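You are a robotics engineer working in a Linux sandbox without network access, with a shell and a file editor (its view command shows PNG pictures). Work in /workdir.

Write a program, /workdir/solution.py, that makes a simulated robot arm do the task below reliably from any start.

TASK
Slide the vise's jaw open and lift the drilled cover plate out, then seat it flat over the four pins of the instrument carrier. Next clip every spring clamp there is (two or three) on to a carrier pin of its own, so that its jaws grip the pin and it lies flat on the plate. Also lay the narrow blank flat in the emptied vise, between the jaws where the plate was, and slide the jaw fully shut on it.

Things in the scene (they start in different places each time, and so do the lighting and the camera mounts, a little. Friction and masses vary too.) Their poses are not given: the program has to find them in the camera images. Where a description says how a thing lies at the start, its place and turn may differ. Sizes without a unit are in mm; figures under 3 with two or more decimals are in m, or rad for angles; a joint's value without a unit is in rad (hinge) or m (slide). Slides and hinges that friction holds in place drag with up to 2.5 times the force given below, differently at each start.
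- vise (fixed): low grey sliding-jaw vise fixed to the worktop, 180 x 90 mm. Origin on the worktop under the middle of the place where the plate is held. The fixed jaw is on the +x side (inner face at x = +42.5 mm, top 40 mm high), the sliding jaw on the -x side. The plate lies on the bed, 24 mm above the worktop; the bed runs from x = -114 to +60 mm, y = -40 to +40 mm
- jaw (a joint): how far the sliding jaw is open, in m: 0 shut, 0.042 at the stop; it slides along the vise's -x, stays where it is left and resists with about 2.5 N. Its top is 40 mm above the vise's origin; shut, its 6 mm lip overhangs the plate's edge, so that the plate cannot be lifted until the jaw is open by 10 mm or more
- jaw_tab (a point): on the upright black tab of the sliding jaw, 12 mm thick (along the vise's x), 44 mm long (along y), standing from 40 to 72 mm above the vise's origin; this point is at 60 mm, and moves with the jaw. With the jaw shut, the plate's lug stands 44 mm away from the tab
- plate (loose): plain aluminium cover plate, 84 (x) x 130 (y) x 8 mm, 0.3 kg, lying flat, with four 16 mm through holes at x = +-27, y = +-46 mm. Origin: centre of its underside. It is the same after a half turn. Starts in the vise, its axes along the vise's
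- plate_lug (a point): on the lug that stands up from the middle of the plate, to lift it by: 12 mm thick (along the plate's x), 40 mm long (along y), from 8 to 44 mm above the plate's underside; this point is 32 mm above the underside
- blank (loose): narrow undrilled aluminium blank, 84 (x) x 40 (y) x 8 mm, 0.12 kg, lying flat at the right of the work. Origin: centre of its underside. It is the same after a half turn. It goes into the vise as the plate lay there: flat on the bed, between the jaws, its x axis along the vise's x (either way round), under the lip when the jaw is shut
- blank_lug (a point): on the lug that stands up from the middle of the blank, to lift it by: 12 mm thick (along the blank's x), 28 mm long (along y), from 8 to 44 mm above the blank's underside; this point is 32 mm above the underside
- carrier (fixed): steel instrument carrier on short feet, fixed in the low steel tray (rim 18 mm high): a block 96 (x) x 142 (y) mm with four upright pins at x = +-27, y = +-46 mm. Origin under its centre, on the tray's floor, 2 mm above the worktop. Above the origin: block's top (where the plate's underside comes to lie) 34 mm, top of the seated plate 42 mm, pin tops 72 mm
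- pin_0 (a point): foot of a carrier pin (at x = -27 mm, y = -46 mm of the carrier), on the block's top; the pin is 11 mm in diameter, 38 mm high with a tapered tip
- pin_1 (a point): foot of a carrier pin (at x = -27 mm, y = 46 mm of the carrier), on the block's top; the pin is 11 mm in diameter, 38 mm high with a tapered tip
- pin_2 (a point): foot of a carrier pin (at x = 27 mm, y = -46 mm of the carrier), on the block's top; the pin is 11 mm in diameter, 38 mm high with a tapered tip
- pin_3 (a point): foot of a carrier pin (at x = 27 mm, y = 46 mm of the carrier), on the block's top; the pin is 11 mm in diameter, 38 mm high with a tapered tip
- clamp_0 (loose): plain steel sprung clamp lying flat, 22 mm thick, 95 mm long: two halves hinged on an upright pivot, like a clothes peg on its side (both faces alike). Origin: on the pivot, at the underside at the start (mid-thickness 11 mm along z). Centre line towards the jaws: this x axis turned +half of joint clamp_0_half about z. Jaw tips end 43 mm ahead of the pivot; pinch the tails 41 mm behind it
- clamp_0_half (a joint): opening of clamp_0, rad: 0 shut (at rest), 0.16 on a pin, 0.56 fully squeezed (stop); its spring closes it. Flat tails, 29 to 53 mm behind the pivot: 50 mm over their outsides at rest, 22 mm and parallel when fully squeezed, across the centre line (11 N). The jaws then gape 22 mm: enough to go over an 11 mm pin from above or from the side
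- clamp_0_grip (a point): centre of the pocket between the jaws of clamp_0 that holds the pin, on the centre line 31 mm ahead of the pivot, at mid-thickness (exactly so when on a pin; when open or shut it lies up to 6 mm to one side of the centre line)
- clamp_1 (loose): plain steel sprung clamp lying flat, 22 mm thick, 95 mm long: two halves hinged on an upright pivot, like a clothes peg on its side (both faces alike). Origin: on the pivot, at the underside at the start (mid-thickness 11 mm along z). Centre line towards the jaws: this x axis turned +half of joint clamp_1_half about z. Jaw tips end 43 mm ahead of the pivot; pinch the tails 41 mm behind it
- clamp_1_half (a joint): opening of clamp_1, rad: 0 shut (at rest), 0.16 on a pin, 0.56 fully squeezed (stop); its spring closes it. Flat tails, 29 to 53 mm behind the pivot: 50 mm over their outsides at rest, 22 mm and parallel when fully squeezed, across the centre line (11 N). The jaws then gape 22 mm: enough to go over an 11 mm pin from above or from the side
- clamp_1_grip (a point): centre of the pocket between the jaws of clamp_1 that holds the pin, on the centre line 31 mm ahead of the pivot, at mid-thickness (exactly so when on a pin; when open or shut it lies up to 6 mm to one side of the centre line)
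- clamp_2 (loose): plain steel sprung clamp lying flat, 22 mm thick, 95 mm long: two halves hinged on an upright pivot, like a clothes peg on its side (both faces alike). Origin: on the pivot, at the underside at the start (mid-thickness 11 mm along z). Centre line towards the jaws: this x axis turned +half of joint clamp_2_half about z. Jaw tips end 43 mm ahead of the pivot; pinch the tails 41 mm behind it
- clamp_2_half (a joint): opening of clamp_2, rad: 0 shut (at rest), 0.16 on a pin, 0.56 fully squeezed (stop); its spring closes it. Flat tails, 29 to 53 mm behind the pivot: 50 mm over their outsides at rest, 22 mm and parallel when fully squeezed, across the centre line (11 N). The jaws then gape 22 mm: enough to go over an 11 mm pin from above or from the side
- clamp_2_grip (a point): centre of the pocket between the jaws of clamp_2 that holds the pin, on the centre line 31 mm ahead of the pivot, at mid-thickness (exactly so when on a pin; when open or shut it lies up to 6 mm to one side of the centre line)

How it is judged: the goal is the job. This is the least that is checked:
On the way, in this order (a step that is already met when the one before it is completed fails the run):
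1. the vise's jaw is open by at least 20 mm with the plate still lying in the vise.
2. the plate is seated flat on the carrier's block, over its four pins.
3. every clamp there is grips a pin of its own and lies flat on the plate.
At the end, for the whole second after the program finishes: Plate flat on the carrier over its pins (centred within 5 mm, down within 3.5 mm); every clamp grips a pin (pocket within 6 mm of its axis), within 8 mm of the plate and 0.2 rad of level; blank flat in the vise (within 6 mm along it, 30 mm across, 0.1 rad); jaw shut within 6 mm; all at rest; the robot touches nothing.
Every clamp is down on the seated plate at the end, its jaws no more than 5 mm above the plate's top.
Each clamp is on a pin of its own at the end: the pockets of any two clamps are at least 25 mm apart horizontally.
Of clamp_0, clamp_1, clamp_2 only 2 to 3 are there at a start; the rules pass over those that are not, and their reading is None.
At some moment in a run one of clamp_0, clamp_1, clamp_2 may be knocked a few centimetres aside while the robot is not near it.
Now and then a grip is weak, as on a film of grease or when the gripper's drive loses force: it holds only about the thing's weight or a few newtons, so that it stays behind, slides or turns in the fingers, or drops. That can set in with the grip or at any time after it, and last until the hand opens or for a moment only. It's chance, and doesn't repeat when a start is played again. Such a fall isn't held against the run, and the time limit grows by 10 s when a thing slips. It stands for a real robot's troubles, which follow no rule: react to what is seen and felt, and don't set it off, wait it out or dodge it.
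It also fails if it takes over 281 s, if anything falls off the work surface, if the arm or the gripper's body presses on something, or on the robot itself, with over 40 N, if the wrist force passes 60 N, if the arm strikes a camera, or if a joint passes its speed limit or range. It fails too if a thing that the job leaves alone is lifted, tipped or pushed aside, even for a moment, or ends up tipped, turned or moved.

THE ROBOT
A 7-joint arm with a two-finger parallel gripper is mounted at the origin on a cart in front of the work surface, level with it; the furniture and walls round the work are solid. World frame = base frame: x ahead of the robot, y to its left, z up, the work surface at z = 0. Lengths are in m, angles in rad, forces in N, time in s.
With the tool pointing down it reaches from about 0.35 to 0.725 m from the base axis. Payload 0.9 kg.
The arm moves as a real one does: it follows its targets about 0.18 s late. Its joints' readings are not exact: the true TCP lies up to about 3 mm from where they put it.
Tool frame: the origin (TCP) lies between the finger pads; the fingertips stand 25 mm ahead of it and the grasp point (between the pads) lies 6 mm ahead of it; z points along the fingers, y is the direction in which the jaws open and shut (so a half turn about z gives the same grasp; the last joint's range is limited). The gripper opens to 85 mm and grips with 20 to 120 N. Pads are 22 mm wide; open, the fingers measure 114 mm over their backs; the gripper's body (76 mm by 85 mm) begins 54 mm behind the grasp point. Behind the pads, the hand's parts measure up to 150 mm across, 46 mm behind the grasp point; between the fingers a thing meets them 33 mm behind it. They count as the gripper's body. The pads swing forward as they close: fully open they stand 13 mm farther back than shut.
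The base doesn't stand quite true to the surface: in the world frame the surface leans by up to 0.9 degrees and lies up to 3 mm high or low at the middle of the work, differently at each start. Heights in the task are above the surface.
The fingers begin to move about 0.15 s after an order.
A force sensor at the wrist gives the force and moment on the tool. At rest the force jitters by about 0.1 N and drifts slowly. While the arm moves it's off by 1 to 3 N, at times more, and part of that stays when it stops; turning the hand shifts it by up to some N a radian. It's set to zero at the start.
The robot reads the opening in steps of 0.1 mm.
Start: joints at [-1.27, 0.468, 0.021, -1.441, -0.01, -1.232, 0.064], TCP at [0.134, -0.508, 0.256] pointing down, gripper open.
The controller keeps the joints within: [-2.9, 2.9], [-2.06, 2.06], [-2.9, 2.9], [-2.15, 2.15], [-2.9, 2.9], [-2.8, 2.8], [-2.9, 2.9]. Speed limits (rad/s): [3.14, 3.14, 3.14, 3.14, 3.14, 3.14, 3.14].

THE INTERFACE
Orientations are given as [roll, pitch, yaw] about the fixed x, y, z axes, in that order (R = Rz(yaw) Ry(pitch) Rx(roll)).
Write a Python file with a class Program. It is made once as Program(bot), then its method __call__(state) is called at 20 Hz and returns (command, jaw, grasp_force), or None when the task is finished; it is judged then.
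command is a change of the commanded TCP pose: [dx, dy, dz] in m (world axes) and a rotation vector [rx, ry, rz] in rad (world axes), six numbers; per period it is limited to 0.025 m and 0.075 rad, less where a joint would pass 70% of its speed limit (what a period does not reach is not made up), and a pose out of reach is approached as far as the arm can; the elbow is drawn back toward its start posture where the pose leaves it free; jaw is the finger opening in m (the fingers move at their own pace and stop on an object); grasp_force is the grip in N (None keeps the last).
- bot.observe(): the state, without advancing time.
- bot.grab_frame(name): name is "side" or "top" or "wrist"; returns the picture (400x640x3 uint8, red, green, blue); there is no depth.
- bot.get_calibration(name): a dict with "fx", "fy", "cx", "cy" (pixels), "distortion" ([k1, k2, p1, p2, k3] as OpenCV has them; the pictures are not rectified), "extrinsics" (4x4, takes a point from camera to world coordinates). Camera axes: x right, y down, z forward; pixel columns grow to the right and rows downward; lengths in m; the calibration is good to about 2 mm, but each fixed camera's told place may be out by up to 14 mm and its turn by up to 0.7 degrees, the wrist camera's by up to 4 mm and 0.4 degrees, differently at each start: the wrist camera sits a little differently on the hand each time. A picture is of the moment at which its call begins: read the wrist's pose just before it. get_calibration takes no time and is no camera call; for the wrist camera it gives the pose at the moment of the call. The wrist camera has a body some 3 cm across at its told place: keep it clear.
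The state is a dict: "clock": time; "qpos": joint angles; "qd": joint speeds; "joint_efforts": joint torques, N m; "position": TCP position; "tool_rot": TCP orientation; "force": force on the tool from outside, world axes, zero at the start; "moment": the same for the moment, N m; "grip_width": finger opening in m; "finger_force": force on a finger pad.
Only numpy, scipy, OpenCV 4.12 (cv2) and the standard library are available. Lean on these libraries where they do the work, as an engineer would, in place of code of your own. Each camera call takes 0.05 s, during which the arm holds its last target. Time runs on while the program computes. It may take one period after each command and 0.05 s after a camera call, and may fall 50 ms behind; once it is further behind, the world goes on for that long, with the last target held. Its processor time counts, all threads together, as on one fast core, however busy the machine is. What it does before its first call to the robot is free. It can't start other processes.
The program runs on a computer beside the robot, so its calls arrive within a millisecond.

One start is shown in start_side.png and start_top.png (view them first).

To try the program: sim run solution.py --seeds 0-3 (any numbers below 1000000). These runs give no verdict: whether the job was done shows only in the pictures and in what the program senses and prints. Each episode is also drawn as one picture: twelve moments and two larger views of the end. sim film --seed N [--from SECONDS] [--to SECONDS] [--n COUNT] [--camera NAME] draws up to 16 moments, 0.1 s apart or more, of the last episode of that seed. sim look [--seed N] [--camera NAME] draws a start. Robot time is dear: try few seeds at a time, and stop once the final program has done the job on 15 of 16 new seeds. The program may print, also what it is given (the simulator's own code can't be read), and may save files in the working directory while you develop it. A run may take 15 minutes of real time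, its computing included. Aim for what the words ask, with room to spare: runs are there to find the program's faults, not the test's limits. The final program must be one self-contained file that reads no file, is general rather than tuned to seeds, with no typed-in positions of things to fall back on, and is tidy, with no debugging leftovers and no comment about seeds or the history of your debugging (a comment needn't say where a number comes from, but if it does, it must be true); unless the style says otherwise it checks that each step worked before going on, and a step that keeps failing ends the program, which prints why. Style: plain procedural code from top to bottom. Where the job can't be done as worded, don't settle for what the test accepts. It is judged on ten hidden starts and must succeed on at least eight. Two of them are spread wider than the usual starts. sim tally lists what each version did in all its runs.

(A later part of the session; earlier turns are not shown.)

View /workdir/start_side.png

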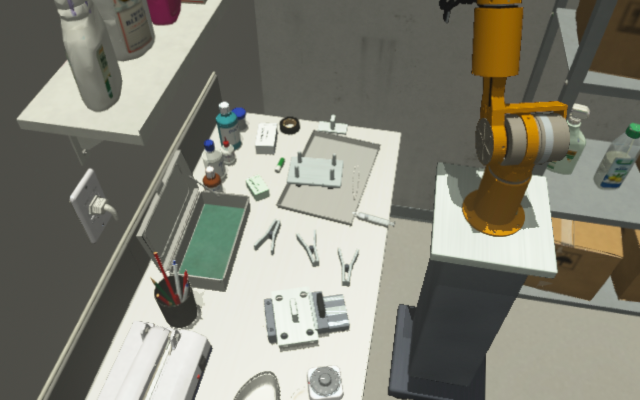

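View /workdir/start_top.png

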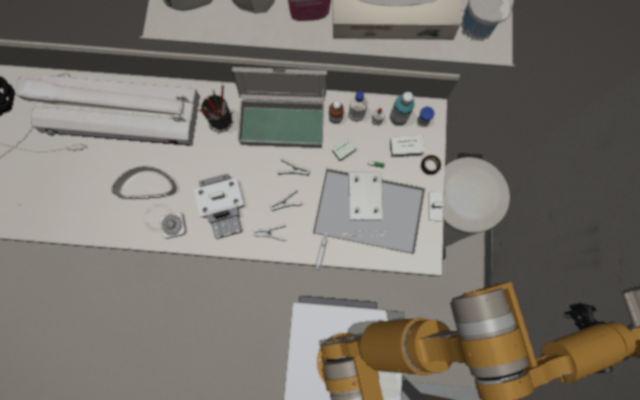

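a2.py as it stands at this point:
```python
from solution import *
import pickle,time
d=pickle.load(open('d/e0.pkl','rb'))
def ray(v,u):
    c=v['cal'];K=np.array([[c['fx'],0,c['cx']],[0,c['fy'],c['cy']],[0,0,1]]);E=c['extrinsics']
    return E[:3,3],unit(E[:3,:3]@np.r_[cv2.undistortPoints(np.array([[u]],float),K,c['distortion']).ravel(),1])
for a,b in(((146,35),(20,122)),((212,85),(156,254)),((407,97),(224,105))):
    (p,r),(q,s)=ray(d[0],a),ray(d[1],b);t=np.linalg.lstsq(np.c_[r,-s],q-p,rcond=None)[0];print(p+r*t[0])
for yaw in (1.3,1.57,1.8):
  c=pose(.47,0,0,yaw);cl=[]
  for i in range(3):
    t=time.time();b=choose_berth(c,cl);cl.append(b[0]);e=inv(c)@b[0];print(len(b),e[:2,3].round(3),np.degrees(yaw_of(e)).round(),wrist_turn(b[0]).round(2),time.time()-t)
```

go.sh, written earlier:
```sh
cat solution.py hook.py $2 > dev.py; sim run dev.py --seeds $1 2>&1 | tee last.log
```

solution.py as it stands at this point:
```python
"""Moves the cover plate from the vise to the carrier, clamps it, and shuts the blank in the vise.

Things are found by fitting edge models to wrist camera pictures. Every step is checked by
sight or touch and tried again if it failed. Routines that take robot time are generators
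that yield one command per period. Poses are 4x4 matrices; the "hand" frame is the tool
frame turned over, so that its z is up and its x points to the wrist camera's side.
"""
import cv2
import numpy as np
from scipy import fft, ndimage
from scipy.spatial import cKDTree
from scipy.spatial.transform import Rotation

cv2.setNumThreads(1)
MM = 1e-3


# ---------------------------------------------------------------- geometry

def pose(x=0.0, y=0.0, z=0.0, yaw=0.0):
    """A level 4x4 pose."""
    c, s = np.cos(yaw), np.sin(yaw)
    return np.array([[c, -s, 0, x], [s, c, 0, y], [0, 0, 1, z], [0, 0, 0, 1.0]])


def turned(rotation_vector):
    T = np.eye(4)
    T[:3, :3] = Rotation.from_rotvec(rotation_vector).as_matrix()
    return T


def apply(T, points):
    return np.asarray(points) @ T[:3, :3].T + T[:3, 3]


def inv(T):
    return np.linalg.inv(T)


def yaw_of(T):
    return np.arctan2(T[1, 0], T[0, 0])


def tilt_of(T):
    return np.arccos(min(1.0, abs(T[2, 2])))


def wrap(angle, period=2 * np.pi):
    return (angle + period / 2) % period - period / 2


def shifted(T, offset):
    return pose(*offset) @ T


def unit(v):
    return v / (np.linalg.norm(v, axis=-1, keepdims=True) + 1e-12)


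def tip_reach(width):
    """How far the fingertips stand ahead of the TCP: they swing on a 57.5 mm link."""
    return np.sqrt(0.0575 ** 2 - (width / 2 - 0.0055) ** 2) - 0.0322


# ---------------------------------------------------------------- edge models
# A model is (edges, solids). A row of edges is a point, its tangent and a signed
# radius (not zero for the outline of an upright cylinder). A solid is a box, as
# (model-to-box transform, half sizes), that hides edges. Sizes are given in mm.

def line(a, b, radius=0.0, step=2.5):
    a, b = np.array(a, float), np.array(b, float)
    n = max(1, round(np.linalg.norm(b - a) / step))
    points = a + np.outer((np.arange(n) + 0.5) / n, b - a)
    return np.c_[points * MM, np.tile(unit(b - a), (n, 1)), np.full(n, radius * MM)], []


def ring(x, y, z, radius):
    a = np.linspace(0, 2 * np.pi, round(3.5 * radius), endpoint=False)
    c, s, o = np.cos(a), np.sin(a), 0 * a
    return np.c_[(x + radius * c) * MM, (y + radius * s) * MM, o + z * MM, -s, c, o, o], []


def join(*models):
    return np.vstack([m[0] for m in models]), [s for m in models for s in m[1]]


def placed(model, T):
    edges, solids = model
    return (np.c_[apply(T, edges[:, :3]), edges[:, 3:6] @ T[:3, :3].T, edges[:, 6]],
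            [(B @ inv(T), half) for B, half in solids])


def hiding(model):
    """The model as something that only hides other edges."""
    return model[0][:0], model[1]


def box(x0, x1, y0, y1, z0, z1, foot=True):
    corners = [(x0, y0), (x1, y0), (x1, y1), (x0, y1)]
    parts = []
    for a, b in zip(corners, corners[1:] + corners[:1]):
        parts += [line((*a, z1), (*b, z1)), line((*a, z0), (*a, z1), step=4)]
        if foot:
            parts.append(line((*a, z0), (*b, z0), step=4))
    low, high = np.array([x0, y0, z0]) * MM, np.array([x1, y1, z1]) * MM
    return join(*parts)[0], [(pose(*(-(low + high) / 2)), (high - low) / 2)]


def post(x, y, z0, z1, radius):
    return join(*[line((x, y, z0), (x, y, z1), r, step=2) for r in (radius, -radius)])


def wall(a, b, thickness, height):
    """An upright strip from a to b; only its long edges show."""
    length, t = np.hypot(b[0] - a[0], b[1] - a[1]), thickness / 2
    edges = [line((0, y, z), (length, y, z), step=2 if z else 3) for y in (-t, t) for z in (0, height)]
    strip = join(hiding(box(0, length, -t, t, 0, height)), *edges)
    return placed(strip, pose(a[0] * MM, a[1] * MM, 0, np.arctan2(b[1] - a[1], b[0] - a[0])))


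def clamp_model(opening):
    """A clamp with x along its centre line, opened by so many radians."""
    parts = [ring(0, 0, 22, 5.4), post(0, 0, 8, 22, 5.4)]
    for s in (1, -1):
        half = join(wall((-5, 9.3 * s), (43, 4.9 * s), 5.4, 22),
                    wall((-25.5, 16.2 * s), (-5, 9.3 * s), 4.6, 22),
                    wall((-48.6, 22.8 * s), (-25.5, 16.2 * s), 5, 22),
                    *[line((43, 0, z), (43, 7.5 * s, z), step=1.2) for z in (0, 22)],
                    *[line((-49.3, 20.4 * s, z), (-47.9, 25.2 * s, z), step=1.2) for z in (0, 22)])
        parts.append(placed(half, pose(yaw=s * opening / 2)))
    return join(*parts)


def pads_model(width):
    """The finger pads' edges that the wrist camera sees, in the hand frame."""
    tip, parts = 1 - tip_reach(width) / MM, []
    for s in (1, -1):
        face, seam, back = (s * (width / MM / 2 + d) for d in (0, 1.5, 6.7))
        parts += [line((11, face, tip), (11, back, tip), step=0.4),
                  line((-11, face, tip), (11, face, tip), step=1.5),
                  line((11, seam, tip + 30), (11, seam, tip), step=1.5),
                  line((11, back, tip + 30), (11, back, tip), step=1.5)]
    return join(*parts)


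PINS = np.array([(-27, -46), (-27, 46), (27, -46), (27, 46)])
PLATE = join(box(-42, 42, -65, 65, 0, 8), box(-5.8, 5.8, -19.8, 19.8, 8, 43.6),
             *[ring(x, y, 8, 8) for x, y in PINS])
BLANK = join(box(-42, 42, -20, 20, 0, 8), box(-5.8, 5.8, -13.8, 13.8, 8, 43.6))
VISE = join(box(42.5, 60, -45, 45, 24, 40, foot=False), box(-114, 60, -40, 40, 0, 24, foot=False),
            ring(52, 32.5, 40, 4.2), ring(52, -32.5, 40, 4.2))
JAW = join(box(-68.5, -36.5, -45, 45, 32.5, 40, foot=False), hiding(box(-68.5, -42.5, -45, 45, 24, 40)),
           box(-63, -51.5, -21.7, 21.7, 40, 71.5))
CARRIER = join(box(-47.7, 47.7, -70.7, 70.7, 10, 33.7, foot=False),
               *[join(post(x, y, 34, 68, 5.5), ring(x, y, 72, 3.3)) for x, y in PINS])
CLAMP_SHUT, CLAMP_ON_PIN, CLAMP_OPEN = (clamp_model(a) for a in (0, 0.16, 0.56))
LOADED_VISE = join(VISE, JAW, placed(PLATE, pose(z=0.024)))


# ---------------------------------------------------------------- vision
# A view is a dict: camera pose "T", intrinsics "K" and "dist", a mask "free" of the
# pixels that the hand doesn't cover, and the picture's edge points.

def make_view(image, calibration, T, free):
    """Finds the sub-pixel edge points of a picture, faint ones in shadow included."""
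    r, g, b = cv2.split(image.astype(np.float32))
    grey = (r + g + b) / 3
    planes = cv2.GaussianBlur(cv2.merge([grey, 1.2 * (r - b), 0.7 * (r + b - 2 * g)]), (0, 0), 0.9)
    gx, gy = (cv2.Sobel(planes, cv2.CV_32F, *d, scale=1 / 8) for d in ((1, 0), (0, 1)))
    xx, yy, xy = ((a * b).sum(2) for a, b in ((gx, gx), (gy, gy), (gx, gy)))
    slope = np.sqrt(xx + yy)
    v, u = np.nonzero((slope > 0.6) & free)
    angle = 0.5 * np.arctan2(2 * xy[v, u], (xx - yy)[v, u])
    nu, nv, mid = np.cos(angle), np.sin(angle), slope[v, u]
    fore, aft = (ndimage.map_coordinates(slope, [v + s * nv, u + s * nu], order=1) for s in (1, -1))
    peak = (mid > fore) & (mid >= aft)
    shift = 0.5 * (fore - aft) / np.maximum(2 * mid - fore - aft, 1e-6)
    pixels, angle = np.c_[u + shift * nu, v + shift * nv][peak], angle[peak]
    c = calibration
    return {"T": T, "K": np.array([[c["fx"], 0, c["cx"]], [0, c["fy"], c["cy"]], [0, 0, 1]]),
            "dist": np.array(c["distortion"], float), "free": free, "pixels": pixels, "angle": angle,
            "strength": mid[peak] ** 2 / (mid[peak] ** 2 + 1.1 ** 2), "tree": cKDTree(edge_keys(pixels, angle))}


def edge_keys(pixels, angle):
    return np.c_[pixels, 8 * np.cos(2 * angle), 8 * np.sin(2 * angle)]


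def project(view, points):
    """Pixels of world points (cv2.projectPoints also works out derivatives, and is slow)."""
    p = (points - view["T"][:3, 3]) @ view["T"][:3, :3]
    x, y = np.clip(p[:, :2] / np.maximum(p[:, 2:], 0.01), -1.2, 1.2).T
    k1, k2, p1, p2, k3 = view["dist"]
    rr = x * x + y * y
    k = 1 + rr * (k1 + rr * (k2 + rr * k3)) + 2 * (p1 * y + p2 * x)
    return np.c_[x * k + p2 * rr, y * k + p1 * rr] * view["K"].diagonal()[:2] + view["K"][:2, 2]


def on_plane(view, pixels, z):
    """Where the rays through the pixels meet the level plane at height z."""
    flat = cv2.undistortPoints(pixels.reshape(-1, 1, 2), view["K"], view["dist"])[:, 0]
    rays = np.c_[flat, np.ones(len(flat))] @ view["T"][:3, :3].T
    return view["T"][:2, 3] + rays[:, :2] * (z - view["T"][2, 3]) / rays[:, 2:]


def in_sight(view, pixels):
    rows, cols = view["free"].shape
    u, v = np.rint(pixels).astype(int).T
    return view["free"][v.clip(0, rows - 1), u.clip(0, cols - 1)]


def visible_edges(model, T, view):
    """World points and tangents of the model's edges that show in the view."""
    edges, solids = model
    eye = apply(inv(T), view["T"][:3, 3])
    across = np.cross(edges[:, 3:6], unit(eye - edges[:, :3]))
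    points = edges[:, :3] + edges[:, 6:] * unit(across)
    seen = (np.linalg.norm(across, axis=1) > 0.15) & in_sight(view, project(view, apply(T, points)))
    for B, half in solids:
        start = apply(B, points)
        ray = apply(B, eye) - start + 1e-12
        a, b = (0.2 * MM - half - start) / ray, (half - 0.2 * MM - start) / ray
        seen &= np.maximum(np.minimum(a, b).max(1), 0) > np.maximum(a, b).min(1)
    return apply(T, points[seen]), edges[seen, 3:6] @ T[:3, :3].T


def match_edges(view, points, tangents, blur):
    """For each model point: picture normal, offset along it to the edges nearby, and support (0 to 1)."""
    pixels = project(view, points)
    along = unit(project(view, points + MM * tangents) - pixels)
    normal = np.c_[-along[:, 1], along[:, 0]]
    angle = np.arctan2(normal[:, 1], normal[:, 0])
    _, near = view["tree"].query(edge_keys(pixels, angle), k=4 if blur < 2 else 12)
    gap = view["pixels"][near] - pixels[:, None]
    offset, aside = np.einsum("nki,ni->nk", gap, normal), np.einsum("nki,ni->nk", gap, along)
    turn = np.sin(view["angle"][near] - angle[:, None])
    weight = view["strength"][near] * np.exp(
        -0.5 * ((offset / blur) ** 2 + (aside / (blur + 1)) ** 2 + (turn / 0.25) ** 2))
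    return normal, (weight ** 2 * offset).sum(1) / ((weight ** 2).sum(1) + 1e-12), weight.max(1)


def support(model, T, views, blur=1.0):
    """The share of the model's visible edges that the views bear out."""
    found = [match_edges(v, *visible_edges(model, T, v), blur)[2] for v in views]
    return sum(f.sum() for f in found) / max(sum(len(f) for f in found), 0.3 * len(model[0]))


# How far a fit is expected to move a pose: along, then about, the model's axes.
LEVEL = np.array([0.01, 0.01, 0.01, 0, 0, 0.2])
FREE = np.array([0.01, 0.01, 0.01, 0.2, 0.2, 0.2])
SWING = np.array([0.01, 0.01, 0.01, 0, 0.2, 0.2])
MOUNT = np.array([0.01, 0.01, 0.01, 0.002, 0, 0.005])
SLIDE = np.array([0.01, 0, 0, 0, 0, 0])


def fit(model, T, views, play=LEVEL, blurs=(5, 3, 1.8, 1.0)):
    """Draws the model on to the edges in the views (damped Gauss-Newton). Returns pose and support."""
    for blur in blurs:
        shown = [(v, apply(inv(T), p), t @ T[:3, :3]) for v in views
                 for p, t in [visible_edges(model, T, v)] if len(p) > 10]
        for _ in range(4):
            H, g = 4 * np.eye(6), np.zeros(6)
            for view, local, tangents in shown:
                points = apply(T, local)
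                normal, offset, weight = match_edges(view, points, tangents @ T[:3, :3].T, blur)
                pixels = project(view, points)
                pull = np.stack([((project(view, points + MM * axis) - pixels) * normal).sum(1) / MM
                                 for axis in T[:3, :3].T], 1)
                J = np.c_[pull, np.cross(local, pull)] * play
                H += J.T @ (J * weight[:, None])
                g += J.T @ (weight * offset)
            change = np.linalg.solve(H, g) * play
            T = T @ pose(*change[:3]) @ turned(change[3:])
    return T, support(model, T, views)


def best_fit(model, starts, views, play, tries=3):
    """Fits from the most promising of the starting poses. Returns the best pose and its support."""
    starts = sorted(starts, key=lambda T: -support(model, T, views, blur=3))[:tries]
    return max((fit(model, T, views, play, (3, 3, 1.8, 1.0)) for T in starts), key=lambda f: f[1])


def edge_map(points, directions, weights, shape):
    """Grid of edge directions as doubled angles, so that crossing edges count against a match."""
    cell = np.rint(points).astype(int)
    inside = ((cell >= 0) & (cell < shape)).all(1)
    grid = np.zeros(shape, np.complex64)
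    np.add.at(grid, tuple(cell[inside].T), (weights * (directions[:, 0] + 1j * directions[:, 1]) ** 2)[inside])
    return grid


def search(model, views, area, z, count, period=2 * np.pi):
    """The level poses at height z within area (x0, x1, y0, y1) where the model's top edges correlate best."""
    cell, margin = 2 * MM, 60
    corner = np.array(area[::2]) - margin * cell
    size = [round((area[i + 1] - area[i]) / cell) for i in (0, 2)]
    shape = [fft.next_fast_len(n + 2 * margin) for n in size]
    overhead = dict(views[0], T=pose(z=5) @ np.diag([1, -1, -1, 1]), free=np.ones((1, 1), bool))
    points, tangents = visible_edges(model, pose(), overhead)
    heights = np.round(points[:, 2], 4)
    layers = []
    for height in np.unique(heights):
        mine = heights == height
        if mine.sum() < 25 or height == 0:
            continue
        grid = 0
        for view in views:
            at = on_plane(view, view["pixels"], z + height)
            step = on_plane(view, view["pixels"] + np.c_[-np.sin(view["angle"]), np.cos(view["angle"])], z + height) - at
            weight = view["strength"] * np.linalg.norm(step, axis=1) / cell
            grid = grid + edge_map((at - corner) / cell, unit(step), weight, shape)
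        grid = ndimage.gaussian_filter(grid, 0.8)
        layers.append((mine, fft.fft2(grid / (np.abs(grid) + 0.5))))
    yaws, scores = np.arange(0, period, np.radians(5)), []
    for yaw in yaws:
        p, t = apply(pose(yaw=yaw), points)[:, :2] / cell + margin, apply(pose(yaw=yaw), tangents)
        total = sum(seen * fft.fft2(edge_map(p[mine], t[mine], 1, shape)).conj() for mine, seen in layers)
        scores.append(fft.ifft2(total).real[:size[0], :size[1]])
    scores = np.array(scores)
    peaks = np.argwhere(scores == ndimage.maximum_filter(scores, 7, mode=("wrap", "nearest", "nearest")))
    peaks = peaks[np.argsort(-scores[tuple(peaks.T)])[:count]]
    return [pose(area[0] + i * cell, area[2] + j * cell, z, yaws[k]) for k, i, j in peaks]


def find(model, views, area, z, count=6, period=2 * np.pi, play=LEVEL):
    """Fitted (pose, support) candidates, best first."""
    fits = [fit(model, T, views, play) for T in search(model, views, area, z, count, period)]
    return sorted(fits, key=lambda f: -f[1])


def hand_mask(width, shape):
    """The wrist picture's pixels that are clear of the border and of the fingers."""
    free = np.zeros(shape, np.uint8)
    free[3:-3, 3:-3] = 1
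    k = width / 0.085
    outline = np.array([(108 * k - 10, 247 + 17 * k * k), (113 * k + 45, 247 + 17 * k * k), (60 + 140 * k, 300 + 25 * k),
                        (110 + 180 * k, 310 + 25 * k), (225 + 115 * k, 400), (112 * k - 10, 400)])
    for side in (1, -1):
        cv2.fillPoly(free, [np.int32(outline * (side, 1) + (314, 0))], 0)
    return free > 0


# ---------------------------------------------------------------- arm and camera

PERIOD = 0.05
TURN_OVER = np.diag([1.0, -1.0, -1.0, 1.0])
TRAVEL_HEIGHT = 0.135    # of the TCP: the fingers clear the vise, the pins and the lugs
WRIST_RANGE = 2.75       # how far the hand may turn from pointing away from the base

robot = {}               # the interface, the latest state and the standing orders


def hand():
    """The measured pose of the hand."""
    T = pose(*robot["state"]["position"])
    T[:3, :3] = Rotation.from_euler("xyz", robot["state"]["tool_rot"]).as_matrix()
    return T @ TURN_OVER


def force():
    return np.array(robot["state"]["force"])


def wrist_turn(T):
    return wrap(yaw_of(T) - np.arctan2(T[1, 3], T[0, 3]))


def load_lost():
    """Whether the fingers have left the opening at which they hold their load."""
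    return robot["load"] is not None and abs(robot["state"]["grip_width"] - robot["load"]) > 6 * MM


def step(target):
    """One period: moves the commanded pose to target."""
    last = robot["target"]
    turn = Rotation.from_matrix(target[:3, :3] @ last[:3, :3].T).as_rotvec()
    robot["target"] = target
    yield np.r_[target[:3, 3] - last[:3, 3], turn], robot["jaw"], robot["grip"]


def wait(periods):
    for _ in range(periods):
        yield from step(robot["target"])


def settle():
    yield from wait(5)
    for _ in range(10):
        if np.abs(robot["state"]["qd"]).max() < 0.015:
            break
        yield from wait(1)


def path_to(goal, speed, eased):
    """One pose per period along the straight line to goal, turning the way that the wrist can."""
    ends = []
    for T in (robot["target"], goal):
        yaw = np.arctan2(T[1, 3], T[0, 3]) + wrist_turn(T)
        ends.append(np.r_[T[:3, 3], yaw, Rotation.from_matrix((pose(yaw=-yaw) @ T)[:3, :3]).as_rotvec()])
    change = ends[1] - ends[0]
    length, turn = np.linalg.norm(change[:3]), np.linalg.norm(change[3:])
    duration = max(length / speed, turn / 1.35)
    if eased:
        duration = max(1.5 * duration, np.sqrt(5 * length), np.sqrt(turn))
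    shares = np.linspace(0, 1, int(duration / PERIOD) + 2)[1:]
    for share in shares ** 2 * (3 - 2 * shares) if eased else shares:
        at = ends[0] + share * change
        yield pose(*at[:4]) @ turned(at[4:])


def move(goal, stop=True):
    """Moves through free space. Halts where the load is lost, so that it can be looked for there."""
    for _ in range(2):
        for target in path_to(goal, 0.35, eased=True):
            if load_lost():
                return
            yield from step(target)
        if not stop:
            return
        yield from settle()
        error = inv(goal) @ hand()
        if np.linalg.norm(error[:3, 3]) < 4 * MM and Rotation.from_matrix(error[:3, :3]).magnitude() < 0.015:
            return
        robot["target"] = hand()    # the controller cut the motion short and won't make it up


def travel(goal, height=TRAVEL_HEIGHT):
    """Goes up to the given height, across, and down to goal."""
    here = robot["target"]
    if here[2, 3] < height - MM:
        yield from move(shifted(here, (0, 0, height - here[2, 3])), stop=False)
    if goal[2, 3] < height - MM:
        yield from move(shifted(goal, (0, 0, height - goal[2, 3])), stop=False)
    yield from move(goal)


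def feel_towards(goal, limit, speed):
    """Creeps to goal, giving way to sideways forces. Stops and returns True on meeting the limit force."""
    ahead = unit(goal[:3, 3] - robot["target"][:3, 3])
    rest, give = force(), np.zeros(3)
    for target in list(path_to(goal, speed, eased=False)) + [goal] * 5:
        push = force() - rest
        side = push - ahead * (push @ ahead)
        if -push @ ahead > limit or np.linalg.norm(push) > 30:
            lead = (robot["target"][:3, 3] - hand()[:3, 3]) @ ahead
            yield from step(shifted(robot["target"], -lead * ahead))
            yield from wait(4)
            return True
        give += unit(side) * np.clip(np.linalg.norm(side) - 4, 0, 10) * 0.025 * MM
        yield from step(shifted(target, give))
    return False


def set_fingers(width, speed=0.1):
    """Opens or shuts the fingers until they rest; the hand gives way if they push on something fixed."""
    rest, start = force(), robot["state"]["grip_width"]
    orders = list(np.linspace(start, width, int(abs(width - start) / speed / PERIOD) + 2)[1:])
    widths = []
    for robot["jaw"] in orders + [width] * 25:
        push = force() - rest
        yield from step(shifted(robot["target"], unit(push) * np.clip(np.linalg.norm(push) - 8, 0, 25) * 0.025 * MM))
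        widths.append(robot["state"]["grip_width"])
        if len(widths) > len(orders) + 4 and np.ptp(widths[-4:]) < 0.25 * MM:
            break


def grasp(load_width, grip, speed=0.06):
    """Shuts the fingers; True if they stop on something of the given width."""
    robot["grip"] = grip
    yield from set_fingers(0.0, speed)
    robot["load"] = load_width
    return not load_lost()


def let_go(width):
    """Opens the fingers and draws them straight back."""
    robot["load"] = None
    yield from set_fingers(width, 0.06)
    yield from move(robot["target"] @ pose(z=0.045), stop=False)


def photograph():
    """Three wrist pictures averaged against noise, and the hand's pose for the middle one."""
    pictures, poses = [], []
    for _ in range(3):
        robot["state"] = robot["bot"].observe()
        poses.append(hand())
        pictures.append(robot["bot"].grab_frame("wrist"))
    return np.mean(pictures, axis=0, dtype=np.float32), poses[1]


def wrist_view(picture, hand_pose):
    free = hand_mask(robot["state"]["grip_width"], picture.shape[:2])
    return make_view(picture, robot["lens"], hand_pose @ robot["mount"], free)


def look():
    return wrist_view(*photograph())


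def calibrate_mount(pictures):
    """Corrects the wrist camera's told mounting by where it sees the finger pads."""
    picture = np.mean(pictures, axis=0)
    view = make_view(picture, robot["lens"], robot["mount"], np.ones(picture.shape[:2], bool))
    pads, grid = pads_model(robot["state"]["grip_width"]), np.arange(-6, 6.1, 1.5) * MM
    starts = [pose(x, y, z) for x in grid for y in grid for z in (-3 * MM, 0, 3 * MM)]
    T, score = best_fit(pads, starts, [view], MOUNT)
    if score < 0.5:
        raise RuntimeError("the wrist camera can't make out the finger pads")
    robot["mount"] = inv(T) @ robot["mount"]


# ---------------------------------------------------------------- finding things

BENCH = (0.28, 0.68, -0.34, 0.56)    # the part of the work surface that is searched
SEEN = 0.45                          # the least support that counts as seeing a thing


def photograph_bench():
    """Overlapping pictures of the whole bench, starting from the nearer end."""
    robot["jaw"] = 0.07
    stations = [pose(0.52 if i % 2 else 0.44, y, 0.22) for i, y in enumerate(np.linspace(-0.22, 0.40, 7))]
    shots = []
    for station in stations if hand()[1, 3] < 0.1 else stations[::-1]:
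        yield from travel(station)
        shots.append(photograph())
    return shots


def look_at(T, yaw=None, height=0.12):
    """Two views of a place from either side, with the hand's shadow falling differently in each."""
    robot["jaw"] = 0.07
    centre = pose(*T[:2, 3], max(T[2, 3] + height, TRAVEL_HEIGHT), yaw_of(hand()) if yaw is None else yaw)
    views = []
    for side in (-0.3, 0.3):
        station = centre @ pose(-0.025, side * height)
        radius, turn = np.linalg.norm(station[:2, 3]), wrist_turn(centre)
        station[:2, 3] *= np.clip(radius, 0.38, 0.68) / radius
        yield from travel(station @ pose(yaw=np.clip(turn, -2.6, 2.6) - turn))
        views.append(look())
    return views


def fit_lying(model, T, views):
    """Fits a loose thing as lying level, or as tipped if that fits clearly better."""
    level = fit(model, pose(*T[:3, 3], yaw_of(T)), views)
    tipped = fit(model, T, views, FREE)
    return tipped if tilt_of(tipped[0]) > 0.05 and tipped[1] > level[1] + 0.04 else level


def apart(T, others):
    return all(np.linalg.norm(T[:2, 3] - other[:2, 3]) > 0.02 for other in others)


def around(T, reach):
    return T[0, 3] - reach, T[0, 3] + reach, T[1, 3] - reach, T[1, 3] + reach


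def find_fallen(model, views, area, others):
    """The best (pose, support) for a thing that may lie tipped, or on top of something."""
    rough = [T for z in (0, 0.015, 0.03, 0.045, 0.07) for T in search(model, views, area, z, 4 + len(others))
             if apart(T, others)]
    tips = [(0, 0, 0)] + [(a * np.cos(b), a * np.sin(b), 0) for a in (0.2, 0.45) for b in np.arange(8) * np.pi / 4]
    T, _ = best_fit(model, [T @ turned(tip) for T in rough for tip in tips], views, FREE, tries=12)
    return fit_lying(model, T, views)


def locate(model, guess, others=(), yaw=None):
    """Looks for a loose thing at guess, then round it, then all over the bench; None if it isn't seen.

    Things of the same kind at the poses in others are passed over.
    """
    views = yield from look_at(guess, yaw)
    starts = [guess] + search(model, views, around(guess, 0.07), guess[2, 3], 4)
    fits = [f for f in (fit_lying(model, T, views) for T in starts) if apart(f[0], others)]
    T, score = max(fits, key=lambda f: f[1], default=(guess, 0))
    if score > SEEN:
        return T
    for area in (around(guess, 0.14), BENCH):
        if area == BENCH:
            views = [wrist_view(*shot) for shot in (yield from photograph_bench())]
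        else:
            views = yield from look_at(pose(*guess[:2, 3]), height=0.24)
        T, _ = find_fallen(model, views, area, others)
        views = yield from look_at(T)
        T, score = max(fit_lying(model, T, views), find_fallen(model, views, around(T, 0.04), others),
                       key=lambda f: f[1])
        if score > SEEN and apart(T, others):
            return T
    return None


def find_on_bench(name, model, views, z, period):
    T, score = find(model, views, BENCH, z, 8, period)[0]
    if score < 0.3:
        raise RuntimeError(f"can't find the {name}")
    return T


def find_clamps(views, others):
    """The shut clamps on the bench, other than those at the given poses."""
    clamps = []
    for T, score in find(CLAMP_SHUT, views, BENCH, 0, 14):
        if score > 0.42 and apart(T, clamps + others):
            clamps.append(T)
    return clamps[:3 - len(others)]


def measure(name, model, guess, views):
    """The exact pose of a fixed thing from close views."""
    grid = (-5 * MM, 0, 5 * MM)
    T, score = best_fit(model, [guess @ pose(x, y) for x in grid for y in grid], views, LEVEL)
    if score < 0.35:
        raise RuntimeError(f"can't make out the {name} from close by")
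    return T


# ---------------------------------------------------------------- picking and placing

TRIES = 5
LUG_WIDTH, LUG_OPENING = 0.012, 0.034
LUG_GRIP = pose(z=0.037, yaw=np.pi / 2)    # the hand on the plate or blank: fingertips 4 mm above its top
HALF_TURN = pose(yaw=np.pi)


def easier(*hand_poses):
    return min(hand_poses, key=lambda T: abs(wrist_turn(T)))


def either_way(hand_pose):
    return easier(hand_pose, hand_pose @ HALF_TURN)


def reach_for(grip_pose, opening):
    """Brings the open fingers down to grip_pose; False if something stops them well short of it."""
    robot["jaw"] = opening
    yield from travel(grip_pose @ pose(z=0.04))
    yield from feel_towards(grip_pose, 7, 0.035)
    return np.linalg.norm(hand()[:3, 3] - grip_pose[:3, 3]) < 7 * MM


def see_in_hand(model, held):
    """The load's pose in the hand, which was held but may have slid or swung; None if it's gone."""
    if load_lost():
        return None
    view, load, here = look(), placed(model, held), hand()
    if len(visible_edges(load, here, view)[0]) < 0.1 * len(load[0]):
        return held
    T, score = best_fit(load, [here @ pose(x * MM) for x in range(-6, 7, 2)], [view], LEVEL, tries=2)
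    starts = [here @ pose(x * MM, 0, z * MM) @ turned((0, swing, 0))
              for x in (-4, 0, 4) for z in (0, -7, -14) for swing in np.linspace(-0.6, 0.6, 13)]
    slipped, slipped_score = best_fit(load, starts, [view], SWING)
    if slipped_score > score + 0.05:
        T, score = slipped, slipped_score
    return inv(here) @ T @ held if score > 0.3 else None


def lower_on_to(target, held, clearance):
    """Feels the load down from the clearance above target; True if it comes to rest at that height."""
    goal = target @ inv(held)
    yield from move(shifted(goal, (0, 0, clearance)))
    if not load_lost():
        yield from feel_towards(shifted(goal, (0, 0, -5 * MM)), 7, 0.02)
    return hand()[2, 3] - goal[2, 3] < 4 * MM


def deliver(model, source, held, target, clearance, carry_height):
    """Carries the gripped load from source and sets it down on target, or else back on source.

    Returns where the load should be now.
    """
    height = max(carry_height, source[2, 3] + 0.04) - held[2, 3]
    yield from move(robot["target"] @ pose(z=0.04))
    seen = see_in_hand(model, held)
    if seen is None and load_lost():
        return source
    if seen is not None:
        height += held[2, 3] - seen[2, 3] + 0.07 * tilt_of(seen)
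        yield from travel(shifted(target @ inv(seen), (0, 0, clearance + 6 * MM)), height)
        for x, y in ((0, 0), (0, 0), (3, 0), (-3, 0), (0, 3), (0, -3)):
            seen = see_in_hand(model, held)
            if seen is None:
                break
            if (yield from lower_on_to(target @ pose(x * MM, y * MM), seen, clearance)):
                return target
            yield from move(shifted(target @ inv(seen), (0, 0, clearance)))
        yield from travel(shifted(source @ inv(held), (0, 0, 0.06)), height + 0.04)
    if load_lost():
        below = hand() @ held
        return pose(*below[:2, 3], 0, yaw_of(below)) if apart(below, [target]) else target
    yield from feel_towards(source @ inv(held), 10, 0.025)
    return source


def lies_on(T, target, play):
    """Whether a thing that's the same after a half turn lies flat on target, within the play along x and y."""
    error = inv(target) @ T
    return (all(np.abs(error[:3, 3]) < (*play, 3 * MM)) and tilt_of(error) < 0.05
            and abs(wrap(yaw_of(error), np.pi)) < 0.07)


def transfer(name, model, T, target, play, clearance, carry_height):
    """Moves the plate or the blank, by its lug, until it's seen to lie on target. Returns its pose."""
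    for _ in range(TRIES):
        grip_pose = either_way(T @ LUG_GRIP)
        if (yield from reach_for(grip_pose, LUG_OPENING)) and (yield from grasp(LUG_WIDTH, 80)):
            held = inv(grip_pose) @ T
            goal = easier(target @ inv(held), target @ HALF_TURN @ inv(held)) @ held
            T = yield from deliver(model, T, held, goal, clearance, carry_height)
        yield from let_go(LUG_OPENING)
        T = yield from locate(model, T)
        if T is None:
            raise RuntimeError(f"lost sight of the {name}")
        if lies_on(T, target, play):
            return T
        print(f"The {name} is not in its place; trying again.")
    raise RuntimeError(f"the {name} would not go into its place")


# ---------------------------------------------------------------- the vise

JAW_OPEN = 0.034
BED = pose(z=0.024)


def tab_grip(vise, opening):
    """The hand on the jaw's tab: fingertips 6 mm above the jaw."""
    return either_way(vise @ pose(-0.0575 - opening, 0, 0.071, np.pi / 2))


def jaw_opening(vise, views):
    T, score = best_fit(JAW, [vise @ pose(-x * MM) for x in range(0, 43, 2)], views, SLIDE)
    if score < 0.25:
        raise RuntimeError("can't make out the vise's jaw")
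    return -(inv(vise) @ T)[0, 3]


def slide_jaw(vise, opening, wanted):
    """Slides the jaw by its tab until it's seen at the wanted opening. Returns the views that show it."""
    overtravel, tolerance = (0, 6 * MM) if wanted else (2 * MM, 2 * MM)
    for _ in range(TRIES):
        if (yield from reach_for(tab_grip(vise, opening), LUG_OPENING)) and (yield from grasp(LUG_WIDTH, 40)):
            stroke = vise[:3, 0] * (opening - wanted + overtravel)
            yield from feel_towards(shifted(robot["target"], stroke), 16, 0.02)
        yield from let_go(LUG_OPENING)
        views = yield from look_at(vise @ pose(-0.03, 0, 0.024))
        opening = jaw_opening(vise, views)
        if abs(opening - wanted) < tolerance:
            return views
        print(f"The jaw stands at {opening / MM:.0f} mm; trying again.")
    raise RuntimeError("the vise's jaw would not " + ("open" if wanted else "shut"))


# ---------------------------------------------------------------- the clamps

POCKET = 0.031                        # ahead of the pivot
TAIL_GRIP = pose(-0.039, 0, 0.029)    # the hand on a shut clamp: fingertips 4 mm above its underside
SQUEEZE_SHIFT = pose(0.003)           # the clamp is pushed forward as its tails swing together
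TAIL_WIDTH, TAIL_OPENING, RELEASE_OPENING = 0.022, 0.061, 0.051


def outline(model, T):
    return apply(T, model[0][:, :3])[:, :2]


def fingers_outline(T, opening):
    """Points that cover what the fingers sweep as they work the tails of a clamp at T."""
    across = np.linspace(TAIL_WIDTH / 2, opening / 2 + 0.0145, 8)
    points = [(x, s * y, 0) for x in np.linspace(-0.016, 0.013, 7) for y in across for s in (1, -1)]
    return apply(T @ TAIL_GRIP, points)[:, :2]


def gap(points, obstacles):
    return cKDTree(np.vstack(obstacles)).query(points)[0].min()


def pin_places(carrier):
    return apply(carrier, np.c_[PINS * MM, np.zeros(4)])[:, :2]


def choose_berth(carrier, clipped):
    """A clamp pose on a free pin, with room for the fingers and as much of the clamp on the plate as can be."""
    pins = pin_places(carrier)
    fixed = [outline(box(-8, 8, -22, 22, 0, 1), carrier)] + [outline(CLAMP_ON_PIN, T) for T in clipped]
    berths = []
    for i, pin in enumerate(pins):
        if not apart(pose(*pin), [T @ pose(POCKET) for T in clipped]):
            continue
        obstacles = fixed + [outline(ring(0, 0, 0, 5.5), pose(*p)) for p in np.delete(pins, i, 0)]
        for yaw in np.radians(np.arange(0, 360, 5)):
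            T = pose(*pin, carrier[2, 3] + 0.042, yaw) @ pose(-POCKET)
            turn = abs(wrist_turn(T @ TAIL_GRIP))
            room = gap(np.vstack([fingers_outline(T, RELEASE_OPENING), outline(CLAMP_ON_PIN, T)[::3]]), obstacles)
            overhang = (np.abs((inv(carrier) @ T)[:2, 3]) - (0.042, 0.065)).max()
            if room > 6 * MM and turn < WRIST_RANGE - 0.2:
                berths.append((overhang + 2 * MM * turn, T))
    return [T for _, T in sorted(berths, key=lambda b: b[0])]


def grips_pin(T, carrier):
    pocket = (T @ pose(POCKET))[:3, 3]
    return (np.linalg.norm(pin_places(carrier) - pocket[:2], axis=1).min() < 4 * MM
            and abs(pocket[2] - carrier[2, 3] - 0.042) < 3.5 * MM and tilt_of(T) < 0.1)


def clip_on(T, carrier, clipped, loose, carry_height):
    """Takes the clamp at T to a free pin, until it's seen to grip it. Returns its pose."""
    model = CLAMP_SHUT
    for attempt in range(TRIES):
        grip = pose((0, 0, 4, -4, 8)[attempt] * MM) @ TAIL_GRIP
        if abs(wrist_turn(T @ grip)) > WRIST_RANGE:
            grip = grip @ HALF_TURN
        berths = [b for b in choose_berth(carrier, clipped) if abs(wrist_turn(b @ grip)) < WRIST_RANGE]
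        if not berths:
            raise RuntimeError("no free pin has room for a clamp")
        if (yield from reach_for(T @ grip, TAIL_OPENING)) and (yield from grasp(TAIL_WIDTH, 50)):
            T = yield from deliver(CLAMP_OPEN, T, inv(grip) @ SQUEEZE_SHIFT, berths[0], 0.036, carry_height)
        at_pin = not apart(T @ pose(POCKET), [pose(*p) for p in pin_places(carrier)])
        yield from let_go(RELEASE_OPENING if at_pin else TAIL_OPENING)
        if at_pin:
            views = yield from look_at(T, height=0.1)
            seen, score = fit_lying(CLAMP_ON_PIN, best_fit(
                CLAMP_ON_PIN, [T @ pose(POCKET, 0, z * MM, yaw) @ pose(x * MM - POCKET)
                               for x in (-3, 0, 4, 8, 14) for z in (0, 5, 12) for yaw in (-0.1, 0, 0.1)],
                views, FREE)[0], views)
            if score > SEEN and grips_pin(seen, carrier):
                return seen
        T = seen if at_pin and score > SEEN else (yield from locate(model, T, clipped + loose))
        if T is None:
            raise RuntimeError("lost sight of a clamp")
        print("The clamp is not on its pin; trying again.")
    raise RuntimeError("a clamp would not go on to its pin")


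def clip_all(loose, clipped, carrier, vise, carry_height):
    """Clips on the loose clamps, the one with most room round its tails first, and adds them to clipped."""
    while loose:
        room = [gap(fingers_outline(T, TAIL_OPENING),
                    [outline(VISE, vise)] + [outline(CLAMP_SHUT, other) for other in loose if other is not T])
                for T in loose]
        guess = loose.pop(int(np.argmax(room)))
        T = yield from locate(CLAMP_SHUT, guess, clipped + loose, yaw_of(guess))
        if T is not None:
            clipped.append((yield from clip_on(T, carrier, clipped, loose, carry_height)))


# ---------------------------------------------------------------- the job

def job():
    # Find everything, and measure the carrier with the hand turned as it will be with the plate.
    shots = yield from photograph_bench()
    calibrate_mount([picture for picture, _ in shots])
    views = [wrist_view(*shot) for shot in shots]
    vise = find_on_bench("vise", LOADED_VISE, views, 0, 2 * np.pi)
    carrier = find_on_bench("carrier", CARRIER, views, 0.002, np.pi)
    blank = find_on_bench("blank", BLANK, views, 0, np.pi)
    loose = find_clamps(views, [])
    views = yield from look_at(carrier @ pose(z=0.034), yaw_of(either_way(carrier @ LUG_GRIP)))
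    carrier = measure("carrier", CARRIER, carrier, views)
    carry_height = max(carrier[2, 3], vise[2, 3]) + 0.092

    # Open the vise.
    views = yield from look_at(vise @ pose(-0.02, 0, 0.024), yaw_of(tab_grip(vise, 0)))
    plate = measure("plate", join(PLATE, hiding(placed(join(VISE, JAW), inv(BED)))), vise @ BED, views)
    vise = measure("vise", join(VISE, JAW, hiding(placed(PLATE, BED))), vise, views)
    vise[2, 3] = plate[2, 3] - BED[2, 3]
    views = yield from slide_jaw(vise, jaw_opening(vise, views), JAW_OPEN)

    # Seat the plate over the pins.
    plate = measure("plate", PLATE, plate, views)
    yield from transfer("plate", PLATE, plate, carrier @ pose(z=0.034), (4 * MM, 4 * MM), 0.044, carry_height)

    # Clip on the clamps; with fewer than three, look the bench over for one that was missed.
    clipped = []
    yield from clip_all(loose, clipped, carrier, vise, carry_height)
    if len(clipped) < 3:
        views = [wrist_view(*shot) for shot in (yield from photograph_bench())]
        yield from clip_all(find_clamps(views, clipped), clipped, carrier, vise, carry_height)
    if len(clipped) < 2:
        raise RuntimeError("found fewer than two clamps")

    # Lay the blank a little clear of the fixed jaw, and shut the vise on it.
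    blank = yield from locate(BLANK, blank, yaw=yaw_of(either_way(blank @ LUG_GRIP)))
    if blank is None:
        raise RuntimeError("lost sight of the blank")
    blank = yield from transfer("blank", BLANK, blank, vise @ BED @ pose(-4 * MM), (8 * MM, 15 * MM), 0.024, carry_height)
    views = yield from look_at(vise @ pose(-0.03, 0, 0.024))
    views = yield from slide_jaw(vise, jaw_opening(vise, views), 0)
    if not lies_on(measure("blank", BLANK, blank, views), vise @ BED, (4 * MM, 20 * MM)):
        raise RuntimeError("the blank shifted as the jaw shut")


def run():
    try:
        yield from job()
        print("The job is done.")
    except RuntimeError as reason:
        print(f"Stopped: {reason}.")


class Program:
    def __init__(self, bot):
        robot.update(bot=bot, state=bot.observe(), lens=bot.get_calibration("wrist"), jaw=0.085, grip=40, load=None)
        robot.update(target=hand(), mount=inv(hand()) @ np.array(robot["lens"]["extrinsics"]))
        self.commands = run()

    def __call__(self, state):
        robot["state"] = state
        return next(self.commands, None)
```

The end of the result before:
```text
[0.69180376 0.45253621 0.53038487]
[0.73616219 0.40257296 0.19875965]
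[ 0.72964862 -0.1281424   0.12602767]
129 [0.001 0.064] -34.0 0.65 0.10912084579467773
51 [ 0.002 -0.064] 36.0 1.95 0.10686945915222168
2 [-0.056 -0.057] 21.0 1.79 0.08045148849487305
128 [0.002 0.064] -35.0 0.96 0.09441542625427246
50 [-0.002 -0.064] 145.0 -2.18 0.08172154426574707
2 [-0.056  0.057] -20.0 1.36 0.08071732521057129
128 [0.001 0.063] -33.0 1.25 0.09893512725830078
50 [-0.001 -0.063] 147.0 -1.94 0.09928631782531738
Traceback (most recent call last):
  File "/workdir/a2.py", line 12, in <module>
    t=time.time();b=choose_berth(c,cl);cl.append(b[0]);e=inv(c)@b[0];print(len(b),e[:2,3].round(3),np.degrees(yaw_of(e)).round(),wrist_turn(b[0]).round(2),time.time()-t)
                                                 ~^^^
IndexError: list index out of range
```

```bash
cd /workdir; sed -i 's/obstacles = fixed + \[outline(ring(0, 0, 0, 5.5), pose/obstacles = fixed + [outline(PIN_BERTH, pose/; s/^TAIL_WIDTH, TAIL_OPENING.*/&\nPIN_BERTH = ring(0, 0, 0, 13)         # kept clear round a pin for the jaws of a later clamp/' solution.py; python3 a2.py | tail -9; time sh go.sh 0
```

```text
115 [0.007 0.07 ] -49.0 0.37 0.10240483283996582
65 [-0.047  0.07 ] -49.0 0.5 0.09467887878417969
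45 [-0.047 -0.022] -49.0 0.54 0.06318354606628418
116 [-0.005  0.068] -135.0 -0.77 0.10612344741821289
61 [ 0.047 -0.022] -130.0 -0.79 0.0897359848022461
28 [-0.047 -0.022] -50.0 0.79 0.0758969783782959
115 [-0.006  0.069] -133.0 -0.47 0.09148740768432617
63 [ 0.048 -0.023] -133.0 -0.63 0.08608698844909668
31 [-0.048 -0.023] -48.0 1.04 0.07387876510620117
seed 0: stopped at 137.22 s: the program stopped with an error, or used up its computing time (137.22 s, 12.77 s of it while the program computed)
  peaks (forces smoothed over 0.04 s; joint_speed as a share of its limit): {'wrist_N': 24.14, 'joint_speed': 0.55}
  printed:
    Traceback (most recent call last):
      File "/workdir/dev.py", line 910, in __call__
        return next(self.commands, None)
      File "/workdir/dev.py", line 896, in run
        yield from job()
      File "/workdir/dev.py", line 888, in job
        views = yield from look_at(vise @ pose(-0.03, 0, 0.024))
                ^^^^^^^^^^^^^^^^^^^^^^^^^^^^^^^^^^^^^^^^^^^^^^^^
      File "/workdir/dev.py", line 540, in look_at
        views.append(look())
                     ~~~~^^
      File "/workdir/dev.py", line 498, in look
        return wrist_view(*photograph())
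      File "/workdir/dev.py", line 494, in wrist_view
        return make_view(picture, robot["lens"], hand_pose @ robot["mount"], free)
      File "/workdir/dev.py", line 924, in make_view
        _dump(('view',dict(id=v['id'],img=(im*3).round().astype(np.uint16),cal=c,T=T,w=robot['state']['grip_width'],t=robot['state']['clock'],hand=hand())));return v
        ~~~~~^^^^^^^^^^^^^^^^^^^^^^^^^^^^^^^^^^^^^^^^^^^^^^^^^^^^^^^^^^^^^^^^^^^^^^^^^^^^^^^^^^^^^^^^^^^^^^^^^^^^^^^^^^^^^^^^^^^^^^^^^^^^^^^^^^^^^^^^^^^^^^^
      File "/workdir/dev.py", line 919, in _dump
        pickle.dump(o,_L['f']);_L['f'].flush()
        ~~~~~~~~~~~^^^^^^^^^^^
    OSError: [Errno 27] File too large
    LOG d/r95346.pkl
    12.4 calibrate_mount  None [-2.2 -1.1 4.0 | 0.1 t0.2](0.76, [0])
    12.4 find_on_bench vise [393.9 393.9 2.9 | 9.4 t0.0](0.45, [1, 2]) 
    12.4 find_on_bench carrier [466.0 24.6 -0.2 | 81.4 t0.0](0.53, [1, 2]) 
    12.4 find_on_bench blank [465.5 -243.9 -4.2 | 174.9 t0.0](0.66, [1, 2]) 
    12.4 find_clamps  [406.4 260.1 0.7 | 2.9 t0.0](0.61, [1, 2]) [521.9 283.9 3.9 | -42.9 t0.0](0.55, [1, 2]) [458.4 174.1 -3.2 | 72.7 t0.0](0.47, [1, 2]) 
    23.1 measure carrier [465.6 23.8 0.1 | 81.0 t0.0](0.67, [8, 9]) 
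    27.7 measure plate [392.8 393.0 27.6 | 8.4 t0.0](0.67, [10, 11]) 
    27.7 measure vise [393.7 387.4 2.2 | 8.3 t0.0](0.54, [10, 11]) 
    27.7 jaw_opening  0.0004 
    31.7 grasp True w11.3 f39
    37.5 jaw_opening  0.0306 
    37.5 measure plate [393.1 392.8 27.4 | 8.4 t0.0](0.7, [12, 13]) 
    41.4 grasp True w11.0 f78
    42.3 see_in_hand  [0.5 0.0 -37.6 | -90.0 t0.0] 0.77/0.77 t0.3 v14
    46.1 see_in_hand  [0.5 -0.1 -37.7 | -90.0 t0.0] 0.71/0.71 t0.3 v15
    49.9 lower_on_to True [ 0.2 -0.6  1.9]
    53.5 locate [465.8 23.5 36.2 | -99.0 t0.0](0.6, [16, 17]) 
    53.5 lies_on  True [-0.2 -0.2 2.0 | 180.0 t0.0]
    58.1 locate [455.4 174.5 1.3 | 71.5 t0.0](0.65, [18, 19]) 
    63.2 grasp True w20.1 f49
    64.1 see_in_hand  [44.8 0.1 -30.5 | -1.0 t0.0] 0.58/0.60 t2.7 v20
    66.4 see_in_hand  [44.7 0.1 -31.2 | -0.8 t0.0] 0.58/0.58 t2.0 v21
    69.5 lower_on_to True [-0.2 -0.7 -0.7]
    73.5 grips_pin  True ('[396.4 37.3 42.9 | 34.7 t0.0](0.61, [22, 23])', array([ 3.6,  0.7, -0.8]))
    77.1 locate [406.9 259.1 1.7 | 2.8 t0.0](0.68, [24, 25]) 
    81.9 grasp True w20.1 f49
    82.8 see_in_hand  [43.4 0.3 -30.0 | -0.9 t0.0] 0.60/0.60 t3.0 v26
    85.8 see_in_hand  [43.0 0.0 -30.7 | -0.6 t0.0] 0.58/0.61 t2.4 v27
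    89.3 lower_on_to True [ 0.1 -0.1 -0.3]
    93.0 grips_pin  True ('[493.4 68.7 43.8 | -49.5 t0.0](0.62, [28, 29])', array([ 2.6,  0.1, -1.7]))
    95.8 locate [521.7 283.8 2.7 | -42.9 t0.0](0.64, [30, 31]) 
    100.4 grasp True w20.1 f48
    101.3 see_in_hand  [43.6 -0.1 -30.4 | -0.1 t0.0] 0.61/0.62 t3.1 v32
    104.8 see_in_hand  [43.4 0.2 -30.7 | -1.0 t0.0] 0.57/0.58 t2.7 v33
    108.2 lower_on_to True [-0.  -0.6 -0.3]
    111.8 grips_pin  True ('[479.6 -30.2 43.8 | 35.2 t0.0](0.67, [34, 35])', array([ 2.8,  0.7, -1.6]))
    117.0 locate [467.3 -244.0 -2.9 | 175.1 t0.0](0.55, [36, 37]) 
    121.4 grasp True w11.1 f85
    122.3 see_in_hand  [-1.1 0.1 -37.8 | -90.0 t0.0] 0.68/0.72 t1.9 v38
    128.1 see_in_hand  [-1.8 0.3 -37.2 | -89.9 t3.6] 0.77/0.89 t3.5 v39
    130.9 lower_on_to True [ 0.1 -0.1  0.1]
    134.7 locate [390.5 387.2 25.3 | -171.9 t0.0](0.57, [40, 41]) 
    134.7 lies_on  True [0.9 0.3 -2.3 | 179.8 t0.0]
seed 0 drawn, picture: /workdir/pics/film_3_0.png
1 run

real	3m26.352s
user	0m0.040s
sys	0m0.014s
```

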